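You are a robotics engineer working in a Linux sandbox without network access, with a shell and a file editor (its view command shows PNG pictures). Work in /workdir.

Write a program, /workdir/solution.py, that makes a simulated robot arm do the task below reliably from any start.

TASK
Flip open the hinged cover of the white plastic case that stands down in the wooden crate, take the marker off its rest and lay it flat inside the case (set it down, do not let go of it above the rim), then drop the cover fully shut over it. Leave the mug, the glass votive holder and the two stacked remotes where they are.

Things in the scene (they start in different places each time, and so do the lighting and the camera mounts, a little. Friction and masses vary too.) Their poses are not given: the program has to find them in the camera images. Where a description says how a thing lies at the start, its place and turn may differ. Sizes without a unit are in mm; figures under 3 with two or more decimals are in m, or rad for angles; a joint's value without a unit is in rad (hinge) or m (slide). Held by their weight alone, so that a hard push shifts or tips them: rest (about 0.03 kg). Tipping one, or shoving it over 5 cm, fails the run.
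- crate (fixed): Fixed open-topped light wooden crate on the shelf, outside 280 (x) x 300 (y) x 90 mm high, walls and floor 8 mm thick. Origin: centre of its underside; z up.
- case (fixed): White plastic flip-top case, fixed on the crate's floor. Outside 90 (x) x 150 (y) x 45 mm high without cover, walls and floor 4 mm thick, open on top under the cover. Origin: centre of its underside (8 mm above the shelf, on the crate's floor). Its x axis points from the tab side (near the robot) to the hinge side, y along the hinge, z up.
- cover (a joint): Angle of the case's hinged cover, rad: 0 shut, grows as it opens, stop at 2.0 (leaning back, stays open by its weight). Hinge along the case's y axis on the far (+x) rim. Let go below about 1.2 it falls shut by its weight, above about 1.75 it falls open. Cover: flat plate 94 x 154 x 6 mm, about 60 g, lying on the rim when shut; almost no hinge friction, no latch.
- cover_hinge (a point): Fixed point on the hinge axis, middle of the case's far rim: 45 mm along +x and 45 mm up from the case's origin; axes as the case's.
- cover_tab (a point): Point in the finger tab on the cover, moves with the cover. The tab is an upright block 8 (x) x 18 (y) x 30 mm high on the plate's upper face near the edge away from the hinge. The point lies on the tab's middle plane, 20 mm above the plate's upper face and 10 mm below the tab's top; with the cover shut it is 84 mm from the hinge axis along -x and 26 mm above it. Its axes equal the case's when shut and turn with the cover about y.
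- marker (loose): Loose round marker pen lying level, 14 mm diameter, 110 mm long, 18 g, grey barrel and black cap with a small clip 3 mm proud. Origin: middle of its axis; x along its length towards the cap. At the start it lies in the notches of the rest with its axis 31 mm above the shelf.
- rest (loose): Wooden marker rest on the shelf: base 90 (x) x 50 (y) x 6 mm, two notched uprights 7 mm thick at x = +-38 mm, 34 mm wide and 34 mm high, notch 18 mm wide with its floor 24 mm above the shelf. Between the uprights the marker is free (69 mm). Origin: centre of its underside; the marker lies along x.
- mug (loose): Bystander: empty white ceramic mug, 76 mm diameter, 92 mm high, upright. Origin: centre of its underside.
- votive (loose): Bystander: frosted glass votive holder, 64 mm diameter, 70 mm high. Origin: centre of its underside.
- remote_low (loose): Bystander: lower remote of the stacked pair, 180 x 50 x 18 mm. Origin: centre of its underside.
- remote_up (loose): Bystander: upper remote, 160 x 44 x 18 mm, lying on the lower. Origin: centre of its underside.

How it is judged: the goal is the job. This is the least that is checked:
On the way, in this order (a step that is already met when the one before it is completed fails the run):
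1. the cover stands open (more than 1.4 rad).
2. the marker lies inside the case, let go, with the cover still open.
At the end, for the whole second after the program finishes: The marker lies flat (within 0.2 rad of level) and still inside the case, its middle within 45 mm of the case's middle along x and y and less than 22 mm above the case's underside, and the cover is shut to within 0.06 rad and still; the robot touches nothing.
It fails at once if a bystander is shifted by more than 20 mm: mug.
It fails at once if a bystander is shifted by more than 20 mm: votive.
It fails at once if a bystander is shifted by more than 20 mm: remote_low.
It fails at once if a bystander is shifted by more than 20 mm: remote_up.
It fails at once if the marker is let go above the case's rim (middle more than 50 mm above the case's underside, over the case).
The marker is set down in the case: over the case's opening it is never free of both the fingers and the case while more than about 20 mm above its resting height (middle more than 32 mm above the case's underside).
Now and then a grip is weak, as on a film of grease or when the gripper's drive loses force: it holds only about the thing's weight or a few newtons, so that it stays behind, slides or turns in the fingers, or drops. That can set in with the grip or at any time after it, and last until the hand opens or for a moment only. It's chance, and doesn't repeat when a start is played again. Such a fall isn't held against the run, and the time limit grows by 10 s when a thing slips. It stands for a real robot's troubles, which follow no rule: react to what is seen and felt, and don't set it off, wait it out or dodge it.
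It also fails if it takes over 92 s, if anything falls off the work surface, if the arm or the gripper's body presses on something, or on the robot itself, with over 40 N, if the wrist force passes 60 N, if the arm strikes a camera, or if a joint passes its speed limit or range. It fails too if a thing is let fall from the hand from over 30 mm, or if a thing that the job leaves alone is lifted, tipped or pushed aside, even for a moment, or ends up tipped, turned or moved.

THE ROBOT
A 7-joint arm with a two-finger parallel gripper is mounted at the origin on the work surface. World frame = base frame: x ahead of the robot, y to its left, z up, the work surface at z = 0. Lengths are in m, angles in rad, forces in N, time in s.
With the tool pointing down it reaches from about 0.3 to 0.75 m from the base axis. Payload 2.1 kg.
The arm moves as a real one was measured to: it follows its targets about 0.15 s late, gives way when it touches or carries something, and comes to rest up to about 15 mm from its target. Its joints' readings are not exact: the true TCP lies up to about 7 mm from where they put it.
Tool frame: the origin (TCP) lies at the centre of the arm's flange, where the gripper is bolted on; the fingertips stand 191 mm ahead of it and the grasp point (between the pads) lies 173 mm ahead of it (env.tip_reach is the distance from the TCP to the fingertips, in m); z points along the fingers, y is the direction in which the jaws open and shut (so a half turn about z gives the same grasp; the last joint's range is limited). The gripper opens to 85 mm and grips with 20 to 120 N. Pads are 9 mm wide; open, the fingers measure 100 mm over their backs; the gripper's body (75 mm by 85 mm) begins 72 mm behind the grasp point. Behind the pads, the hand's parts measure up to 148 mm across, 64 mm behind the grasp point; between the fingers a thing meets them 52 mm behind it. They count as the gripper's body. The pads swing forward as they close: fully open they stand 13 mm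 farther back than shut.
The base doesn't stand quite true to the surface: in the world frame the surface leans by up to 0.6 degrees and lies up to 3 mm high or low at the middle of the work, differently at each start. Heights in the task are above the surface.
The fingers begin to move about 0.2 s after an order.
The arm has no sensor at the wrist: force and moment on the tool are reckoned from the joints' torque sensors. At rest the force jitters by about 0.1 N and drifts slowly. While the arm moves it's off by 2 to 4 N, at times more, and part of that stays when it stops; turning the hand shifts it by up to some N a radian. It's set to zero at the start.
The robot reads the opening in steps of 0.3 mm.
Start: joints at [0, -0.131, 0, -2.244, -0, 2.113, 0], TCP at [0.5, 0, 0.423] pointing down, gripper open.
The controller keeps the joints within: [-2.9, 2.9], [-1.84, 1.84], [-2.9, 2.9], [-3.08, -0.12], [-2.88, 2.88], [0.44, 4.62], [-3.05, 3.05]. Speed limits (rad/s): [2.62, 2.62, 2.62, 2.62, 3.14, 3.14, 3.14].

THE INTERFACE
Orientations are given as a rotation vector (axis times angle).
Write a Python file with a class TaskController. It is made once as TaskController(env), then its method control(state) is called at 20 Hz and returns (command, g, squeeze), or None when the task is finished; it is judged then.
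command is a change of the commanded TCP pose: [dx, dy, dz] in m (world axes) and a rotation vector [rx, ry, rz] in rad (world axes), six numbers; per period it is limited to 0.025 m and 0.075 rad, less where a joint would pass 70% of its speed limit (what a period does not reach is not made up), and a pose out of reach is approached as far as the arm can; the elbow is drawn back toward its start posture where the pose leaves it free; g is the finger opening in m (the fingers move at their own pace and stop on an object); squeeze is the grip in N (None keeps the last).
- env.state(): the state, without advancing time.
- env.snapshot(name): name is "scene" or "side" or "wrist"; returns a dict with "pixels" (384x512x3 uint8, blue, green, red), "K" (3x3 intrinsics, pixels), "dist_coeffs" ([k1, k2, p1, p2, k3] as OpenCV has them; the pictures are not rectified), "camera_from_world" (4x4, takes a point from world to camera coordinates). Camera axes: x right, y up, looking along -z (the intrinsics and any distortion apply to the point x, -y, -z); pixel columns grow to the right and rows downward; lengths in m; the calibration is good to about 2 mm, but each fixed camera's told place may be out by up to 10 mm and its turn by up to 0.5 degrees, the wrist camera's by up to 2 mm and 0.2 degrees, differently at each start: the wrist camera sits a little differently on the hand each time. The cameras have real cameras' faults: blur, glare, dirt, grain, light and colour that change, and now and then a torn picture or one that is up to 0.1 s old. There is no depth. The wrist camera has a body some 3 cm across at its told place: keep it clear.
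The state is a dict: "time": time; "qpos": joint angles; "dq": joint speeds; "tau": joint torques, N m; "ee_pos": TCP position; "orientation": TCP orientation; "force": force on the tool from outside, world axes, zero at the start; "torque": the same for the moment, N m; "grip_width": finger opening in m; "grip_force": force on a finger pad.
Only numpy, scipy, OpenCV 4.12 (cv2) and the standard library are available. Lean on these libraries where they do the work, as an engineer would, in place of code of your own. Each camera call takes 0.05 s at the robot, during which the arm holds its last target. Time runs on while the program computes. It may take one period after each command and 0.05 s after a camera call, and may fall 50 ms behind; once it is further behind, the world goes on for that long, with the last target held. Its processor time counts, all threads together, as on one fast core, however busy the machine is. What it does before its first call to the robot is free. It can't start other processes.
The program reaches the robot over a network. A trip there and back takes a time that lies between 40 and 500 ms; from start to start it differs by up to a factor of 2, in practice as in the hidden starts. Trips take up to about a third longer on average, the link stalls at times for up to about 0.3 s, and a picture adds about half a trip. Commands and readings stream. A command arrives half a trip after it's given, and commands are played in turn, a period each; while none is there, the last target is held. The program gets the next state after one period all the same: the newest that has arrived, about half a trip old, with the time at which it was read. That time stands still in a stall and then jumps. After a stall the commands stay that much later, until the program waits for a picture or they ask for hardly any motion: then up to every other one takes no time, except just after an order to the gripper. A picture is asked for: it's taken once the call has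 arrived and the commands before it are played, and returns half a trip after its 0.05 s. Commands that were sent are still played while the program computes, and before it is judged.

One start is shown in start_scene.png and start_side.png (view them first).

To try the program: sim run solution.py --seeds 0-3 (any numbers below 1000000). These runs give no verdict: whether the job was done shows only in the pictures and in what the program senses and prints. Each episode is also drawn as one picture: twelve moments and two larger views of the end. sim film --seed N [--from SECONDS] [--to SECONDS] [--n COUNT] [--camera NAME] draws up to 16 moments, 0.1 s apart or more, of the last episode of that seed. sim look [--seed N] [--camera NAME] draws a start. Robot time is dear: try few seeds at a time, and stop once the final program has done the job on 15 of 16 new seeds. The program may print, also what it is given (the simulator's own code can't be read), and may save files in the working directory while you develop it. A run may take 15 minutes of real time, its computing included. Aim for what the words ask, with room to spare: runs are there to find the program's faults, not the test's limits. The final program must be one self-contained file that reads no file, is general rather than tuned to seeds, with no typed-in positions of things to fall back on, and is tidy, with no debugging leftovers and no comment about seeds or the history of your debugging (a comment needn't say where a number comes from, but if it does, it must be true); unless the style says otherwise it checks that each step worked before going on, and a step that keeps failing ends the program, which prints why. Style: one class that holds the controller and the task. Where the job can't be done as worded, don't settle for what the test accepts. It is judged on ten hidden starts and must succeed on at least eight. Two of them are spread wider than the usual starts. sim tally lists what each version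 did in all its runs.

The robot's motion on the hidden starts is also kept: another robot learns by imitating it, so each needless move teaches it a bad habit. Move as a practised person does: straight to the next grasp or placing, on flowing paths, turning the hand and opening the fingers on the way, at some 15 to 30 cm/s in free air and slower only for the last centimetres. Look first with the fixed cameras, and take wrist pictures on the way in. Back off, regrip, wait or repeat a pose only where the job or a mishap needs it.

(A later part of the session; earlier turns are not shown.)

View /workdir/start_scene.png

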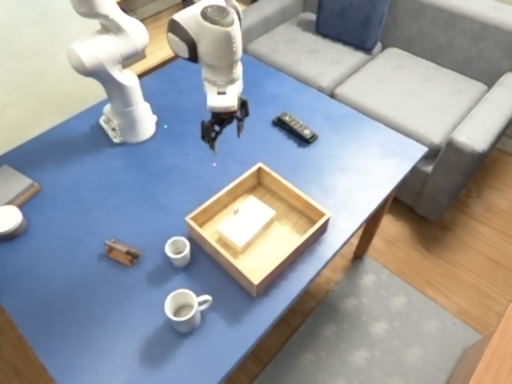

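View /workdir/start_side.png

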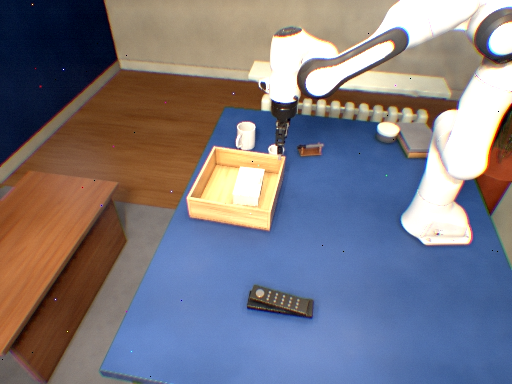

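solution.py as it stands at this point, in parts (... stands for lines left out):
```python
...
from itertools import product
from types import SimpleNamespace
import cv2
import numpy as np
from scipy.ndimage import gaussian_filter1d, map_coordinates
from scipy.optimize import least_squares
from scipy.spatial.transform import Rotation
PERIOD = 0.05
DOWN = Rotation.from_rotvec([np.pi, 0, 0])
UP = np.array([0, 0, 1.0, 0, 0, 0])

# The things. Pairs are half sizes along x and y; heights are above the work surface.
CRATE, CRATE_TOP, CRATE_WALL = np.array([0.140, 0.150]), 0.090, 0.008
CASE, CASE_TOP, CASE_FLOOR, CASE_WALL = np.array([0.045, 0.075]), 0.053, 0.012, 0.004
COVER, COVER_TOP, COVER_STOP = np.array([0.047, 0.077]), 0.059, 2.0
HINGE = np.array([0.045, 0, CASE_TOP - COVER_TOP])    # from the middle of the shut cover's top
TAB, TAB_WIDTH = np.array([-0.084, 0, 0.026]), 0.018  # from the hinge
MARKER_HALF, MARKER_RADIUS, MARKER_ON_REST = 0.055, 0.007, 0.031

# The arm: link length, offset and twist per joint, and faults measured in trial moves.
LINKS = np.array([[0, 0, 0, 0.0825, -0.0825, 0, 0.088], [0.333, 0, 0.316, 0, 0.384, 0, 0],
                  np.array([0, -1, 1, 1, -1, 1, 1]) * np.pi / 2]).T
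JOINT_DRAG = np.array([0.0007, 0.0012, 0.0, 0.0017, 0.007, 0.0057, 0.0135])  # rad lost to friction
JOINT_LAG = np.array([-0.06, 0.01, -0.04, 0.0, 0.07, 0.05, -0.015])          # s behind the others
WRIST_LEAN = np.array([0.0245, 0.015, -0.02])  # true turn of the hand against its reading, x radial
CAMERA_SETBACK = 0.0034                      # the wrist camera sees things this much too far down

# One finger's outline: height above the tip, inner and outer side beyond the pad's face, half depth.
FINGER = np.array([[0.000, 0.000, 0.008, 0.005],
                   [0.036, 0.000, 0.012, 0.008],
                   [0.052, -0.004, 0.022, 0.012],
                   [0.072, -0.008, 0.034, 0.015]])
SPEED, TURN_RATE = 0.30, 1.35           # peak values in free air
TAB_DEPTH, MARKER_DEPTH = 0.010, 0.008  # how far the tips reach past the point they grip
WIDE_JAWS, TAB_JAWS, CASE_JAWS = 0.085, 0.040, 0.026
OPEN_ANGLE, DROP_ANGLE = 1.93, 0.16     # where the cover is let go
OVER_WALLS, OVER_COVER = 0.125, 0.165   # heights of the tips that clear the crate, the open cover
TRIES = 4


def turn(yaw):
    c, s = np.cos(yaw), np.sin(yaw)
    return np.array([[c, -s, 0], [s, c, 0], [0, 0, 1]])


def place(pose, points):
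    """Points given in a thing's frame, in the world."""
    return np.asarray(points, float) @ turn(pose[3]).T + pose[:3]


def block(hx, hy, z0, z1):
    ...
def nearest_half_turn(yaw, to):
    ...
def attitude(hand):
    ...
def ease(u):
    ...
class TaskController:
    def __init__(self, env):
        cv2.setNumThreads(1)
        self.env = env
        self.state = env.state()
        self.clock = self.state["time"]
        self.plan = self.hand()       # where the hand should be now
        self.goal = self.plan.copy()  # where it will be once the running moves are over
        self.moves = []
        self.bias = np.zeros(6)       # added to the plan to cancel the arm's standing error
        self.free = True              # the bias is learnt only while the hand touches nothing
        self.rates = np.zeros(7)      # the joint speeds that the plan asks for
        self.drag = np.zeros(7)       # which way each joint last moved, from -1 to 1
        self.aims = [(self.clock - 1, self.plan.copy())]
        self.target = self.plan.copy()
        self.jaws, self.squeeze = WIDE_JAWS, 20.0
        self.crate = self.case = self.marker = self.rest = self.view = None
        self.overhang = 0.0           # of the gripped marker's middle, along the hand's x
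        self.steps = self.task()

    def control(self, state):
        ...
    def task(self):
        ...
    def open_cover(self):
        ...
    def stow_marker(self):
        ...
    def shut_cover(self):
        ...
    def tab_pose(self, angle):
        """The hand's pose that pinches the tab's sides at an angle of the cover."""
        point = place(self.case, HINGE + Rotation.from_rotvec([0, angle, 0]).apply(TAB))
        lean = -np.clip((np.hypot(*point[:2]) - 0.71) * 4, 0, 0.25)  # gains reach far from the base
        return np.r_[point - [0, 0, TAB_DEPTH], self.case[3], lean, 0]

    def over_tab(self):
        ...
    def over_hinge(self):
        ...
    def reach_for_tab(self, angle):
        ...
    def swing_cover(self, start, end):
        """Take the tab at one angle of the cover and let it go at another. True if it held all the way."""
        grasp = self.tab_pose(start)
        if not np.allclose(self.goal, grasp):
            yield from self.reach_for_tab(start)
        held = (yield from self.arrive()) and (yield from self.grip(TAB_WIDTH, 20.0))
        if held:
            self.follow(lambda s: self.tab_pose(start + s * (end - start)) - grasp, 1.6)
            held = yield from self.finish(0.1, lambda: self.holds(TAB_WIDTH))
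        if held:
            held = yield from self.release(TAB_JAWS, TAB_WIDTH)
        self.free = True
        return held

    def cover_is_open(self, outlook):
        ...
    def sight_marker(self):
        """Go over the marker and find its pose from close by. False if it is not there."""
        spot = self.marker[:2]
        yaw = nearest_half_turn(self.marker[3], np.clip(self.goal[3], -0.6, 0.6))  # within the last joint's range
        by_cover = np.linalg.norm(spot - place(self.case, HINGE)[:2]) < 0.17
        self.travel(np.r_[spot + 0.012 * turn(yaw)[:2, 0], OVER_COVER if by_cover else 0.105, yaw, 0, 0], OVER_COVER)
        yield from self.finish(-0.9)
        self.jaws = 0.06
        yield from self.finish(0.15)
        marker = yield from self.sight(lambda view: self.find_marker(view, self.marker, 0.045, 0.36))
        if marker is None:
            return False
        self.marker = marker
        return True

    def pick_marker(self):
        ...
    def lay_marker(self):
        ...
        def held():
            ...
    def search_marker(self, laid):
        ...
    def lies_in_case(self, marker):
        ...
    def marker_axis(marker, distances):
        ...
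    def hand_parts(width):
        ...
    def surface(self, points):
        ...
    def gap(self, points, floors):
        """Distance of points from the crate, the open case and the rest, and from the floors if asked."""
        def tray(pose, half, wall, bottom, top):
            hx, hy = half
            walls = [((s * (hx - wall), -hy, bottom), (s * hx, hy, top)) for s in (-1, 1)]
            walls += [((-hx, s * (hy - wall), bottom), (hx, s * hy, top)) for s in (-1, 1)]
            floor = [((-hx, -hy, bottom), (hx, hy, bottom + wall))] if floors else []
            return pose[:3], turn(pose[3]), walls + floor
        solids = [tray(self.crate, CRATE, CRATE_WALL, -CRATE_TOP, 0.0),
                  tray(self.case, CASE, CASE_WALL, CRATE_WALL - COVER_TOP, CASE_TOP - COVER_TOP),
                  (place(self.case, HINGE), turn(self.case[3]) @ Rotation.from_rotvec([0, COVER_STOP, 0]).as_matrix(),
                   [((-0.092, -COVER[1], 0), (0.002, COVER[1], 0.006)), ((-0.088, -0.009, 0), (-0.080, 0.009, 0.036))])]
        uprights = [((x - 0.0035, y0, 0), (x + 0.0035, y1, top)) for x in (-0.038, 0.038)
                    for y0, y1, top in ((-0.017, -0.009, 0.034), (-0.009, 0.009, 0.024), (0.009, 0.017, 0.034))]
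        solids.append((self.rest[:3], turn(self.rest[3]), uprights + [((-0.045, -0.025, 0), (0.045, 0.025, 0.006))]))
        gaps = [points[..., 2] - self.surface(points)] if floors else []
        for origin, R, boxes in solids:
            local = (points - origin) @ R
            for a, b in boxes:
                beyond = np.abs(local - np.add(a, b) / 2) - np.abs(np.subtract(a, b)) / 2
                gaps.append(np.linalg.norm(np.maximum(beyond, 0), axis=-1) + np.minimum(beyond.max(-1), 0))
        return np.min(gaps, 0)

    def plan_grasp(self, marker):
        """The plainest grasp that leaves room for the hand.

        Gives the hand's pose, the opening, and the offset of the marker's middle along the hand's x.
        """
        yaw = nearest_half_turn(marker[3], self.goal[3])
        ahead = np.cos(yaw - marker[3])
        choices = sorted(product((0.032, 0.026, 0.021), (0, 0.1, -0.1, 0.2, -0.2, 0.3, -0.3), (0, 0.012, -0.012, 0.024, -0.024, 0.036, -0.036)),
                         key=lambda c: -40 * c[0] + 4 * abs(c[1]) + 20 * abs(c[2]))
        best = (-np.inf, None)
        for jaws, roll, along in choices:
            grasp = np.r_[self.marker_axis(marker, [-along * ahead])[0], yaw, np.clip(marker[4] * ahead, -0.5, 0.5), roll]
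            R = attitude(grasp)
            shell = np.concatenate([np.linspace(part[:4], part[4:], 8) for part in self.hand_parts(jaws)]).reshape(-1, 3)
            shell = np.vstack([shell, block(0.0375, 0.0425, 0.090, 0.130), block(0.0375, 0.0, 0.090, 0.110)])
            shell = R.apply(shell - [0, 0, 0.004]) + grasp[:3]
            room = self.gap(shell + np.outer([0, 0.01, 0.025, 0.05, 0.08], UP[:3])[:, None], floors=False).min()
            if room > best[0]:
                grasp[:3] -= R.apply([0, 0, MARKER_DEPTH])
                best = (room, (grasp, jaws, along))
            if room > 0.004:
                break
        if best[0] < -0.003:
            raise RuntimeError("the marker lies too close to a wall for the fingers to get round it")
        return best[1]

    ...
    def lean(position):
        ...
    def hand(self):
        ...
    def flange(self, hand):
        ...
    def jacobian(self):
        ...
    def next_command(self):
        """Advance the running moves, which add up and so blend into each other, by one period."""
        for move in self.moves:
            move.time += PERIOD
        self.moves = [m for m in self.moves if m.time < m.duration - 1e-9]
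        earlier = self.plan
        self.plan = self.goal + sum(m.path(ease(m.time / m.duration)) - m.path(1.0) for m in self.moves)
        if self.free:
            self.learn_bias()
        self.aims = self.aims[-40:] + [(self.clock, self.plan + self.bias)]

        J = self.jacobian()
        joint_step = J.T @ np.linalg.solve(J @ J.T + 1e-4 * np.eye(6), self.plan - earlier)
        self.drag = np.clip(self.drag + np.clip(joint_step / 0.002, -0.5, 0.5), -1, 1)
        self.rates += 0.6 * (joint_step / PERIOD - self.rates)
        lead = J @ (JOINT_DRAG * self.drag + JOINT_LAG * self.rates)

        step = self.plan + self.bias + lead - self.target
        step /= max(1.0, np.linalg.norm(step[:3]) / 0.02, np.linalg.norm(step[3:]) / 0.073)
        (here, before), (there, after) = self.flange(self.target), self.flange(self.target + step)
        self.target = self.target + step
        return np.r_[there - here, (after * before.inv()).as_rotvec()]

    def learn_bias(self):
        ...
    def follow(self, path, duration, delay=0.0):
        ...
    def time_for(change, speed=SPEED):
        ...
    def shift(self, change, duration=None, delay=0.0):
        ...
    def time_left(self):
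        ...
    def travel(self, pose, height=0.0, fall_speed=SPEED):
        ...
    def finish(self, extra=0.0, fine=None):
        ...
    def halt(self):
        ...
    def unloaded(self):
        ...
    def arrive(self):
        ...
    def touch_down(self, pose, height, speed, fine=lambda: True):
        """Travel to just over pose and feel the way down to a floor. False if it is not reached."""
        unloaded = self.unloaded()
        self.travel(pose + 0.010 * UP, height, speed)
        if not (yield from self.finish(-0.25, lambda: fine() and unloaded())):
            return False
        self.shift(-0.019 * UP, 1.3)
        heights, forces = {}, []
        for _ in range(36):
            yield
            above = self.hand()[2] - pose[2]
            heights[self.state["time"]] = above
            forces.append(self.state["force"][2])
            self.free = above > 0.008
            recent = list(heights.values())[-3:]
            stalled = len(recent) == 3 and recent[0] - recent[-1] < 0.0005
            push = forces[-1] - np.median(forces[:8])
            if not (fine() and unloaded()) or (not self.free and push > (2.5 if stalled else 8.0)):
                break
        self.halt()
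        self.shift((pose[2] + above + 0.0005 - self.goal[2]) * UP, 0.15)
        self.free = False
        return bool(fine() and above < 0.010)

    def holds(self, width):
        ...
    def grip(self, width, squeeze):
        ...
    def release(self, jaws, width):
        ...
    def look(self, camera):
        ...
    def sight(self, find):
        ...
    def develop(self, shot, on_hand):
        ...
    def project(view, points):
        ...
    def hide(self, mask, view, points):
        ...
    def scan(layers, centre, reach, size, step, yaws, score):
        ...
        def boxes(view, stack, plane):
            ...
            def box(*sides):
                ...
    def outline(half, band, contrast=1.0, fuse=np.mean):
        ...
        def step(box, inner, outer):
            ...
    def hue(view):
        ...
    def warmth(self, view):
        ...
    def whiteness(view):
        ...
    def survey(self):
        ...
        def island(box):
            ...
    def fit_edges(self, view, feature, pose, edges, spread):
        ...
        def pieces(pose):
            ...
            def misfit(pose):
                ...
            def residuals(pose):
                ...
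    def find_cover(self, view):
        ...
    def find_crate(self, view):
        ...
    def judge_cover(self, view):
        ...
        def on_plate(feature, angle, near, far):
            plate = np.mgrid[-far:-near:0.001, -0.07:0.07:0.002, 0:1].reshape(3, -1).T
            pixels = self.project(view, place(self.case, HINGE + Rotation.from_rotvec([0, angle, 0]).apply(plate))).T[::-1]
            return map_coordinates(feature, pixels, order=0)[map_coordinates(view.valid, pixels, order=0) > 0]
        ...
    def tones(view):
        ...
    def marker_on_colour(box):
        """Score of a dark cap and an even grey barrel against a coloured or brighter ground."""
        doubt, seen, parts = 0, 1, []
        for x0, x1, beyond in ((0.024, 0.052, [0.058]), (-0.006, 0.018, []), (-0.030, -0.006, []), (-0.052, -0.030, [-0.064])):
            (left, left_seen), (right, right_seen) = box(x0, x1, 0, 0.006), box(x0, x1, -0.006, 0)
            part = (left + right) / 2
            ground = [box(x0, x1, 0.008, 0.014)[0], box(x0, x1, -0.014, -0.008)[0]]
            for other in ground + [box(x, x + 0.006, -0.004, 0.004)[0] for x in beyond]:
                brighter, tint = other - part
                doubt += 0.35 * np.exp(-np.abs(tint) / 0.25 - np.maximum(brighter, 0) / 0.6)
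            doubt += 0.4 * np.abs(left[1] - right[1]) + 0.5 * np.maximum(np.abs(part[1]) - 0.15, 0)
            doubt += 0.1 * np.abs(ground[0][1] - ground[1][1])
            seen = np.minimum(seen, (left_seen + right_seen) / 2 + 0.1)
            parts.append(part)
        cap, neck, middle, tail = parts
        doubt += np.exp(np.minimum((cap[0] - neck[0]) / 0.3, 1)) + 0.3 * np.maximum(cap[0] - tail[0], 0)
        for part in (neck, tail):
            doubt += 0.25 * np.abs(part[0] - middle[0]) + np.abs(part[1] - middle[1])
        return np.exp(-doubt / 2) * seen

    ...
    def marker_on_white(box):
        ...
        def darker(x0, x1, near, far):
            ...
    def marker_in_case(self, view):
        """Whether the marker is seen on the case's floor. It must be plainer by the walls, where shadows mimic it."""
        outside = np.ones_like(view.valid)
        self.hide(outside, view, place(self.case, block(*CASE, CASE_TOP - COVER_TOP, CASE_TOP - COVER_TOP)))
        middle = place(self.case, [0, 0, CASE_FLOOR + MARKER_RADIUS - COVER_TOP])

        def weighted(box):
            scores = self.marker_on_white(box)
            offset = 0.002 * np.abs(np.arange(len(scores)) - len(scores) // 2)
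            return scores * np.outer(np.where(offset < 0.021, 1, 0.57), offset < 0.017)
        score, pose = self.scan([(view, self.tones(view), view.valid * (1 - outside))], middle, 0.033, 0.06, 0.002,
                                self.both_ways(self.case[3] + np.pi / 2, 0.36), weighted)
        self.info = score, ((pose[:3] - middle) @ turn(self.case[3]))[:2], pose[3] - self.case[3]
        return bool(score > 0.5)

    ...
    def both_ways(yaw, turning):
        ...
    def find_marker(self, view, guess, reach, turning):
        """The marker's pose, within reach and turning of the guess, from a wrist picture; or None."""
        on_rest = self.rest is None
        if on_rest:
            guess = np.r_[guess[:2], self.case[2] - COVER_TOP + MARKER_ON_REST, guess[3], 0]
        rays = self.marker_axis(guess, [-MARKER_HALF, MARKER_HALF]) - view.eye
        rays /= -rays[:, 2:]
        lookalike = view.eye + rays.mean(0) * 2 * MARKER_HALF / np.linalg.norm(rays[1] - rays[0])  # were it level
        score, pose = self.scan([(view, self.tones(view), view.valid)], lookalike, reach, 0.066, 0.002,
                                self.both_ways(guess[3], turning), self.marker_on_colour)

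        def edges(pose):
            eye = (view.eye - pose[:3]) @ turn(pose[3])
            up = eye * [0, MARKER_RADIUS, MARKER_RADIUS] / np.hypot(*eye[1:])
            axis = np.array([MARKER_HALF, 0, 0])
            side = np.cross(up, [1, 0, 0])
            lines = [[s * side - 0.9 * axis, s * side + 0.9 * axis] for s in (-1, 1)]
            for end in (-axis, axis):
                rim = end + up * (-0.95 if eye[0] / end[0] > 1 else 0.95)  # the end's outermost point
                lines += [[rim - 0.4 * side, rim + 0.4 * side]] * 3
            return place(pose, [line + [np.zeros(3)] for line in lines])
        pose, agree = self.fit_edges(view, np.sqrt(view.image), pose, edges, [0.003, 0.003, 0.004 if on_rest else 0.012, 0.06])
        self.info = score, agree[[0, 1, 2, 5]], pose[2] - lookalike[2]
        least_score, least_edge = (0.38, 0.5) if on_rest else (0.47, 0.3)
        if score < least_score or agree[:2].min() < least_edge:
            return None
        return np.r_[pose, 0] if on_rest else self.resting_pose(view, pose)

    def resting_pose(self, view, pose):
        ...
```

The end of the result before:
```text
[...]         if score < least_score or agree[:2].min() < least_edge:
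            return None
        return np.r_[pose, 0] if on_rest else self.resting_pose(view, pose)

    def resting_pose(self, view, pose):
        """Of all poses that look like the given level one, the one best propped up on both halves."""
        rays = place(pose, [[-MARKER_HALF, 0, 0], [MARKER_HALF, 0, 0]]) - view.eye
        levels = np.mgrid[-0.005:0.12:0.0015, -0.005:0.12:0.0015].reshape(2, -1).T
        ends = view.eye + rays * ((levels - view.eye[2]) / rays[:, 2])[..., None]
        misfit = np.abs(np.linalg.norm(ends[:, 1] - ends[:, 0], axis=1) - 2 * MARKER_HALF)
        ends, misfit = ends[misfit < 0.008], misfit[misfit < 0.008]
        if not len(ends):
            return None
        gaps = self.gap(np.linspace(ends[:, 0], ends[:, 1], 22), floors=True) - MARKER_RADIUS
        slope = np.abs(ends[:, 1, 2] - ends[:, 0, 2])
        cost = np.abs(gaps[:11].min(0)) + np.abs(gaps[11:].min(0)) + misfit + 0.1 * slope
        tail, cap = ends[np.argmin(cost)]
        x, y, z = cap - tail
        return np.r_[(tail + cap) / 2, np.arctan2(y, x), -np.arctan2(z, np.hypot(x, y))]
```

```bash
cd /workdir; python3 - <<'E'
import re
s=open('solution.py').read()
def rep(a,b):
    global s
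    assert s.count(a)==1,a
    s=s.replace(a,b)
s=re.sub(r' *self\.info = .*\n','',s)
rep("        held = (yield from self.arrive()) and (yield from self.grip(TAB_WIDTH, 20.0))",
    "        held = np.allclose(self.goal, grasp) and (yield from self.arrive()) and (yield from self.grip(TAB_WIDTH, 20.0))")
rep('''        self.travel(np.r_[spot + 0.012 * turn(yaw)[:2, 0], OVER_COVER if by_cover else 0.105, yaw, 0, 0], OVER_COVER)
''','''        height = OVER_COVER if by_cover else 0.115
        self.travel(np.r_[spot + 0.012 * turn(yaw)[:2, 0], height, yaw, 0, 0], OVER_COVER)
''')
rep("push > (2.5 if stalled else 8.0)","push > (2.5 if stalled and above < 0.005 else 8.0)")
rep("        score, pose = self.scan([(view, self.tones(view), view.valid * (1 - outside))], middle, 0.033, 0.06, 0.002,\n                                self.both","        score, _ = self.scan([(view, self.tones(view), view.valid * (1 - outside))], middle, 0.033, 0.06, 0.002,\n                             self.both")
rep("CAMERA_SETBACK = 0.0034                      #","CAMERA_SETBACK = 0.0034                        #")
rep('''        choices = sorted(product((0.032, 0.026, 0.021), (0, 0.1, -0.1, 0.2, -0.2, 0.3, -0.3), (0, 0.012, -0.012, 0.024, -0.024, 0.036, -0.036)),
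''','''        choices = sorted(product((0.032, 0.026, 0.021), 0.1 * np.arange(-3, 4), 0.012 * np.arange(-3, 4)),
''')
rep('''            grasp = np.r_[self.marker_axis(marker, [-along * ahead])[0], yaw, np.clip(marker[4] * ahead, -0.5, 0.5), roll]
''','''            grasp = np.r_[self.marker_axis(marker, [-along * ahead])[0], yaw, pitch, roll]
''')
rep("        ahead = np.cos(yaw - marker[3])\n","        ahead = np.cos(yaw - marker[3])\n        pitch = np.clip(marker[4] * ahead, -0.5, 0.5)\n")
rep('''            shell = np.concatenate([np.linspace(part[:4], part[4:], 8) for part in self.hand_parts(jaws)]).reshape(-1, 3)
            shell = np.vstack([shell, block(''','''            fingers = [np.linspace(part[:4], part[4:], 8).reshape(-1, 3) for part in self.hand_parts(jaws)]
            shell = np.vstack(fingers + [block(''')
rep('''        solids = [tray(self.crate, CRATE, CRATE_WALL, -CRATE_TOP, 0.0),
                  tray(self.case, CASE, CASE_WALL, CRATE_WALL - COVER_TOP, CASE_TOP - COVER_TOP),
                  (place(self.case, HINGE), turn(self.case[3]) @ Rotation.from_rotvec([0, COVER_STOP, 0]).as_matrix(),
                   [((-0.092, -COVER[1], 0), (0.002, COVER[1], 0.006)), ((-0.088, -0.009, 0), (-0.080, 0.009, 0.036))])]
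        uprights = [((x - 0.0035, y0, 0), (x + 0.0035, y1, top)) for x in (-0.038, 0.038)
                    for y0, y1, top in ((-0.017, -0.009, 0.034), (-0.009, 0.009, 0.024), (0.009, 0.017, 0.034))]
        solids.append((self.rest[:3], turn(self.rest[3]), uprights + [((-0.045, -0.025, 0), (0.045, 0.025, 0.006))]))
''','''        solids = [tray(self.crate, CRATE, CRATE_WALL, -CRATE_TOP, 0.0),
                  tray(self.case, CASE, CASE_WALL, CRATE_WALL - COVER_TOP, CASE_TOP - COVER_TOP),
                  (place(self.case, HINGE), turn(self.case[3]) @ swing(COVER_STOP), COVER_BOXES),
                  (self.rest[:3], turn(self.rest[3]), REST_BOXES)]
''')
rep("MARKER_ON_REST = 0.055, 0.007, 0.031\n","""MARKER_ON_REST = 0.055, 0.007, 0.031

# Boxes by two opposite corners: the cover's plate and tab from the hinge, the rest's base and uprights.
COVER_BOXES = [((-0.092, -0.077, 0), (0.002, 0.077, 0.006)), ((-0.088, -0.009, 0), (-0.080, 0.009, 0.036))]
REST_BOXES = [((-0.045, -0.025, 0), (0.045, 0.025, 0.006))] + [
    ((x - 0.0035, y0, 0), (x + 0.0035, y1, top)) for x in (-0.038, 0.038)
    for y0, y1, top in ((-0.017, -0.009, 0.034), (-0.009, 0.009, 0.024), (0.009, 0.017, 0.034))]
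""")
rep("def place(pose, points):",'''def swing(angle):
    """The cover's turn about its hinge, in the case's frame."""
    return Rotation.from_rotvec([0, angle, 0]).as_matrix()


def place(pose, points):''')
rep("HINGE + Rotation.from_rotvec([0, angle, 0]).apply(TAB)","HINGE + swing(angle) @ TAB")
rep("HINGE + Rotation.from_rotvec([0, angle, 0]).apply(plate)","HINGE + plate @ swing(angle).T")
rep('''        for x0, x1, beyond in ((0.024, 0.052, [0.058]), (-0.006, 0.018, []), (-0.030, -0.006, []), (-0.052, -0.030, [-0.064])):
''','''        for x0, x1, beyond in ((0.024, 0.052, [0.058]), (-0.006, 0.018, []),
                               (-0.030, -0.006, []), (-0.052, -0.030, [-0.064])):
''')
rep('''        pose, agree = self.fit_edges(view, np.sqrt(view.image), pose, edges, [0.003, 0.003, 0.004 if on_rest else 0.012, 0.06])
''','''        spread = [0.003, 0.003, 0.004 if on_rest else 0.012, 0.06]
        pose, agree = self.fit_edges(view, np.sqrt(view.image), pose, edges, spread)
''')
rep('''        self.aims = [(self.clock - 1, self.plan.copy())]
        self.target = self.plan.copy()
''','''        self.aims = [(self.clock - 1, self.plan.copy())]  # recent times with plan plus bias
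        self.target = self.plan.copy()                    # the pose last commanded
''')
rep('''        J = self.jacobian()
''','''        # Lead each joint by what it will lose to friction and lag, so that the tips keep to their line.
        J = self.jacobian()
''')
open('solution.py','w').write(s)
E
awk 'length>120{print FILENAME":"FNR": "length}' solution.py; python3 -m pyflakes solution.py 2>/dev/null; sed -n 305,560p solution.py; sim run solution.py --seeds 1000-1007
```

```text
        back = 0.013 * (width / WIDE_JAWS) ** 3
        rings = [[[x, width / 2 + y, z + back] for x in (-depth, depth) for y in (inner, outer)]
                 for z, inner, outer, depth in FINGER]
        rings.append([[x, y, 0.112] for x in (-0.018, 0.018) for y in (0.0, 0.064 + 0.1 * width)])
        finger = [np.array(a + b) for a, b in zip(rings, rings[1:])]
        return finger + [part * [1, -1, 1] for part in finger]

    def surface(self, points):
        """The height of the work surface under points, from the heights found at the case and the rest."""
        foot = self.case[:3] - [0, 0, COVER_TOP]
        run = self.rest[:3] - foot
        return foot[2] + run[2] * ((points[..., :2] - foot[:2]) @ run[:2]) / (run[:2] @ run[:2])

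    def gap(self, points, floors):
        """Distance of points from the crate, the open case and the rest, and from the floors if asked."""
        def tray(pose, half, wall, bottom, top):
            hx, hy = half
            walls = [((s * (hx - wall), -hy, bottom), (s * hx, hy, top)) for s in (-1, 1)]
            walls += [((-hx, s * (hy - wall), bottom), (hx, s * hy, top)) for s in (-1, 1)]
            floor = [((-hx, -hy, bottom), (hx, hy, bottom + wall))] if floors else []
            return pose[:3], turn(pose[3]), walls + floor
        solids = [tray(self.crate, CRATE, CRATE_WALL, -CRATE_TOP, 0.0),
                  tray(self.case, CASE, CASE_WALL, CRATE_WALL - COVER_TOP, CASE_TOP - COVER_TOP),
                  (place(self.case, HINGE), turn(self.case[3]) @ swing(COVER_STOP), COVER_BOXES),
                  (self.rest[:3], turn(self.rest[3]), REST_BOXES)]
        gaps = [points[..., 2] - self.surface(points)] if floors else []
        for origin, R, boxes in solids:
            local = (points - origin) @ R
            for a, b in boxes:
                beyond = np.abs(local - np.add(a, b) / 2) - np.abs(np.subtract(a, b)) / 2
                gaps.append(np.linalg.norm(np.maximum(beyond, 0), axis=-1) + np.minimum(beyond.max(-1), 0))
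        return np.min(gaps, 0)

    def plan_grasp(self, marker):
        """The plainest grasp that leaves room for the hand.

        Gives the hand's pose, the opening, and the offset of the marker's middle along the hand's x.
        """
        yaw = nearest_half_turn(marker[3], self.goal[3])
        ahead = np.cos(yaw - marker[3])
        pitch = np.clip(marker[4] * ahead, -0.5, 0.5)
        choices = sorted(product((0.032, 0.026, 0.021), 0.1 * np.arange(-3, 4), 0.012 * np.arange(-3, 4)),
                         key=lambda c: -40 * c[0] + 4 * abs(c[1]) + 20 * abs(c[2]))
        best = (-np.inf, None)
        for jaws, roll, along in choices:
            grasp = np.r_[self.marker_axis(marker, [-along * ahead])[0], yaw, pitch, roll]
            R = attitude(grasp)
            fingers = [np.linspace(part[:4], part[4:], 8).reshape(-1, 3) for part in self.hand_parts(jaws)]
            shell = np.vstack(fingers + [block(0.0375, 0.0425, 0.090, 0.130), block(0.0375, 0.0, 0.090, 0.110)])
            shell = R.apply(shell - [0, 0, 0.004]) + grasp[:3]
            room = self.gap(shell + np.outer([0, 0.01, 0.025, 0.05, 0.08], UP[:3])[:, None], floors=False).min()
            if room > best[0]:
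                grasp[:3] -= R.apply([0, 0, MARKER_DEPTH])
                best = (room, (grasp, jaws, along))
            if room > 0.004:
                break
        if best[0] < -0.003:
            raise RuntimeError("the marker lies too close to a wall for the fingers to get round it")
        return best[1]

    # ------------------------------------------------------------------ motion

    @staticmethod
    def lean(position):
        return Rotation.from_rotvec(turn(np.arctan2(position[1], position[0])) @ WRIST_LEAN)

    def hand(self):
        """The hand's measured pose."""
        tool = self.lean(self.state["ee_pos"]) * Rotation.from_rotvec(self.state["orientation"])
        tips = self.state["ee_pos"] + tool.apply([0, 0, self.env.tip_reach])
        return np.r_[tips, (tool * DOWN.inv()).as_euler("ZYX")]

    def flange(self, hand):
        """The TCP's position and orientation, as the arm reads them, for a pose of the hand."""
        position = hand[:3] + attitude(hand).apply([0, 0, self.env.tip_reach])
        return position, self.lean(position).inv() * attitude(hand) * DOWN

    def jacobian(self):
        """The rates of the hand's pose per joint speed."""
        T, frames = np.eye(4), []
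        for (a, d, twist), q in zip(LINKS, self.state["qpos"]):
            ct, st, c, s = np.cos(twist), np.sin(twist), np.cos(q), np.sin(q)
            T = T @ [[c, -s, 0, a], [s * ct, c * ct, -st, -d * st], [s * st, c * st, ct, d * ct], [0, 0, 0, 1]]
            frames.append(T[:3, 2:].T)
        axes, origins = np.transpose(frames, (1, 0, 2))
        hand = self.hand()
        return np.hstack([np.cross(axes, hand[:3] - origins), (axes @ turn(hand[3]))[:, ::-1]]).T

    def next_command(self):
        """Advance the running moves, which add up and so blend into each other, by one period."""
        for move in self.moves:
            move.time += PERIOD
        self.moves = [m for m in self.moves if m.time < m.duration - 1e-9]
        earlier = self.plan
        self.plan = self.goal + sum(m.path(ease(m.time / m.duration)) - m.path(1.0) for m in self.moves)
        if self.free:
            self.learn_bias()
        self.aims = self.aims[-40:] + [(self.clock, self.plan + self.bias)]

        # Lead each joint by what it will lose to friction and lag, so that the tips keep to their line.
        J = self.jacobian()
        joint_step = J.T @ np.linalg.solve(J @ J.T + 1e-4 * np.eye(6), self.plan - earlier)
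        self.drag = np.clip(self.drag + np.clip(joint_step / 0.002, -0.5, 0.5), -1, 1)
        self.rates += 0.6 * (joint_step / PERIOD - self.rates)
        lead = J @ (JOINT_DRAG * self.drag + JOINT_LAG * self.rates)

        step = self.plan + self.bias + lead - self.target
        step /= max(1.0, np.linalg.norm(step[:3]) / 0.02, np.linalg.norm(step[3:]) / 0.073)
        (here, before), (there, after) = self.flange(self.target), self.flange(self.target + step)
        self.target = self.target + step
        return np.r_[there - here, (after * before.inv()).as_rotvec()]

    def learn_bias(self):
        """Compare the hand with its aim of a lag ago, along the axes on which that aim was steady."""
        times, poses = map(np.array, zip(*self.aims))
        asked = self.state["time"] - np.array([0.45, 0.35, 0.25, 0.12])
        past = poses[np.maximum(np.searchsorted(times, asked) - 1, 0)]
        error = past[1:3].mean(0) - self.hand()
        error[3:] -= np.clip(error[3:], -0.03, 0.03)  # a small standing turn does no harm
        trust = 1 / (1 + (np.ptp(past, axis=0) / np.repeat([0.004, 0.03], 3)) ** 4)
        self.bias += 0.15 * trust * (error - self.bias)
        self.bias[:3] = np.clip(self.bias[:3], -0.02, 0.02)

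    def follow(self, path, duration, delay=0.0):
        """Add a move; path(s) is its displacement at progress s from 0 to 1."""
        self.moves.append(SimpleNamespace(path=path, duration=duration, time=-delay))
        self.goal = self.goal + path(1.0)

    @staticmethod
    def time_for(change, speed=SPEED):
        length = np.linalg.norm(change[:3])
        return max(1.5 * length / speed, 1.5 * np.linalg.norm(change[3:]) / TURN_RATE, 2.3 * np.sqrt(length))

    def shift(self, change, duration=None, delay=0.0):
        self.follow(lambda s: s * change, max(duration or self.time_for(change), PERIOD), delay)

    def time_left(self):
        return max((m.duration - m.time for m in self.moves), default=0.0)

    def travel(self, pose, height=0.0, fall_speed=SPEED):
        """Start a rounded path to pose: up to at least height, across, and down."""
        height = max(height, pose[2], self.goal[2])
        rise, fall = (height - self.goal[2]) * UP, (pose[2] - height) * UP
        across = (pose - self.goal) * (1 - UP)
        wait = 0.55 * self.time_for(rise) if rise[2] > 0.005 else 0.0
        arrival, falling = wait + self.time_for(across), self.time_for(fall, fall_speed)
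        self.shift(rise)
        self.shift(across, delay=wait)
        self.shift(fall, falling, max(0.0, arrival - min(0.45, 0.7 * falling)))

    def finish(self, extra=0.0, fine=None):
        """Play the moves until `extra` seconds after their end. Halts and gives False if fine() fails."""
        for _ in range(round((self.time_left() + extra) / PERIOD)):
            if fine and not fine():
                self.halt()
                return False
            yield
        return True

    def halt(self):
        self.moves, self.goal = [], self.plan.copy()

    def unloaded(self):
        """A test that passes while the force on the hand stays near what it is now."""
        start = self.state["force"].copy()
        return lambda: np.linalg.norm(self.state["force"] - start) < 20.0

    def arrive(self):
        """Play the moves and wait until the hand has followed. False if it is held up."""
        if not (yield from self.finish(0.0, self.unloaded())):
            return False
        for waited in range(30):
            error = np.abs(self.hand() - self.goal)[:3]
            if error.max() < 0.0035 * (1 + max(0, waited - 6) / 20):
                return True
            yield
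        return False

    def touch_down(self, pose, height, speed, fine=lambda: True):
        """Travel to just over pose and feel the way down to a floor. False if it is not reached."""
        unloaded = self.unloaded()
        self.travel(pose + 0.010 * UP, height, speed)
        if not (yield from self.finish(-0.25, lambda: fine() and unloaded())):
            return False
        self.shift(-0.019 * UP, 1.3)
        heights, forces = {}, []
        for _ in range(36):
            yield
            above = self.hand()[2] - pose[2]
            heights[self.state["time"]] = above
            forces.append(self.state["force"][2])
            self.free = above > 0.008
            recent = list(heights.values())[-3:]
            stalled = len(recent) == 3 and recent[0] - recent[-1] < 0.0005
            push = forces[-1] - np.median(forces[:8])
            if not (fine() and unloaded()) or (not self.free and push > (2.5 if stalled and above < 0.005 else 8.0)):
                break
        self.halt()
        self.shift((pose[2] + above + 0.0005 - self.goal[2]) * UP, 0.15)
        self.free = False
        return bool(fine() and above < 0.010)

    def holds(self, width):
        return -0.008 < self.state["grip_width"] - width < 0.005

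    def grip(self, width, squeeze):
        """Close the fingers; True if they come to rest on something of that width."""
        self.jaws, self.squeeze, self.free = 0.0, squeeze, False
        widths = {}
        for _ in range(40):
            yield
            widths[self.state["time"]] = self.state["grip_width"]
            recent = list(widths.values())[-2:]
            if len(recent) == 2 and np.ptp(recent) < 0.0007 and recent[-1] < width + 0.005:
                break
        return self.holds(width)

    def release(self, jaws, width):
        """Open the fingers; True if they held a thing of that width until then."""
        self.jaws, held = jaws, True
        for _ in range(40):
            yield
            if self.state["grip_width"] > width + 0.002:
                break
            held = held and self.holds(width)
        self.free = True
        return held

    # ------------------------------------------------------------------ pictures

    def look(self, camera):
        shot = self.env.snapshot(camera)
        self.state = self.env.state()
        return self.develop(shot, camera == "wrist")

    def sight(self, find):
        """What find(view) gives for a wrist picture. While that is None, things get time to settle for another."""
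        for pause in (0, 2, 8, 12):
            for _ in range(pause):
                yield
            self.view = self.look("wrist")
            found = find(self.view)
            if found is not None:
                return found
        return None

    def develop(self, shot, on_hand):
        """An undistorted picture of standard brightness, with its projection and a mask of what counts."""
        K, pixels = np.asarray(shot["K"], float), shot["pixels"]
        image = cv2.undistort(pixels.astype(np.float32), K, np.asarray(shot["dist_coeffs"], float))
        image /= max(np.percentile(pixels[::4, ::4], 99), 8)
        valid = np.zeros(pixels.shape[:2], np.uint8)
        valid[3:-3, 3:-3] = 1
        pose, hand = np.linalg.inv(shot["camera_from_world"]), self.hand()
        if on_hand:
            flange = self.state["ee_pos"]
seed 1000: ran (20.45 s, 0.05 s of it while the program computed)
  peaks (forces smoothed over 0.04 s; joint_speed as a share of its limit): {'wrist_N': 11.68, 'joint_speed': 0.51}
  printed:
    Done: the marker lies in the shut case.
seed 1001: ran (21.57 s, 0.07 s of it while the program computed)
  peaks (forces smoothed over 0.04 s; joint_speed as a share of its limit): {'wrist_N': 13.3, 'joint_speed': 0.42}
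  printed:
    Done: the marker lies in the shut case.
seed 1002: ran (20.42 s, 0.07 s of it while the program computed)
  peaks (forces smoothed over 0.04 s; joint_speed as a share of its limit): {'wrist_N': 9.36, 'joint_speed': 0.59}
  printed:
    Done: the marker lies in the shut case.
seed 1003: ran (21.61 s, 0.05 s of it while the program computed)
  peaks (forces smoothed over 0.04 s; joint_speed as a share of its limit): {'wrist_N': 12.69, 'joint_speed': 0.46}
  printed:
    Done: the marker lies in the shut case.
seed 1004: ran (32.67 s, 1.03 s of it while the program computed)
  peaks (forces smoothed over 0.04 s; joint_speed as a share of its limit): {'wrist_N': 12.4, 'joint_speed': 0.83}
  printed:
    The marker is not where it was expected.
    The tab slipped while the cover was being shut.
    The tab slipped while the cover was being shut.
    The tab slipped while the cover was being shut.
    The tab slipped while the cover was being shut.
    Stopped: the cover could not be shut.
seed 1005: ran (22.55 s, 0.05 s of it while the program computed)
  peaks (forces smoothed over 0.04 s; joint_speed as a share of its limit): {'wrist_N': 11.54, 'joint_speed': 0.52}
  printed:
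    Done: the marker lies in the shut case.
seed 1006: ran (20.84 s, 0.06 s of it while the program computed)
  peaks (forces smoothed over 0.04 s; joint_speed as a share of its limit): {'wrist_N': 13.23, 'joint_speed': 0.42}
  printed:
    Done: the marker lies in the shut case.
seed 1007: ran (45.62 s, 2.38 s of it while the program computed)
  peaks (forces smoothed over 0.04 s; joint_speed as a share of its limit): {'wrist_N': 24.08, 'joint_speed': 0.61}
  printed:
    The marker is not where it was expected.
    The marker slipped from the fingers.
    The marker slipped from the fingers.
    The marker slipped from the fingers.
    The marker slipped from the fingers.
    Stopped: the marker could not be laid in the case.
seed 1000 drawn, picture: /workdir/pics/film_71_1000.png
seed 1001 drawn, picture: /workdir/pics/film_71_1001.png
seed 1002 drawn, picture: /workdir/pics/film_71_1002.png
seed 1003 drawn, picture: /workdir/pics/film_71_1003.png
seed 1004 drawn, picture: /workdir/pics/film_71_1004.png
seed 1005 drawn, picture: /workdir/pics/film_71_1005.png
seed 1006 drawn, picture: /workdir/pics/film_71_1006.png
seed 1007 drawn, picture: /workdir/pics/film_71_1007.png
8 run
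```

View /workdir/pics/film_71_1004.png

View /workdir/pics/film_71_1007.png

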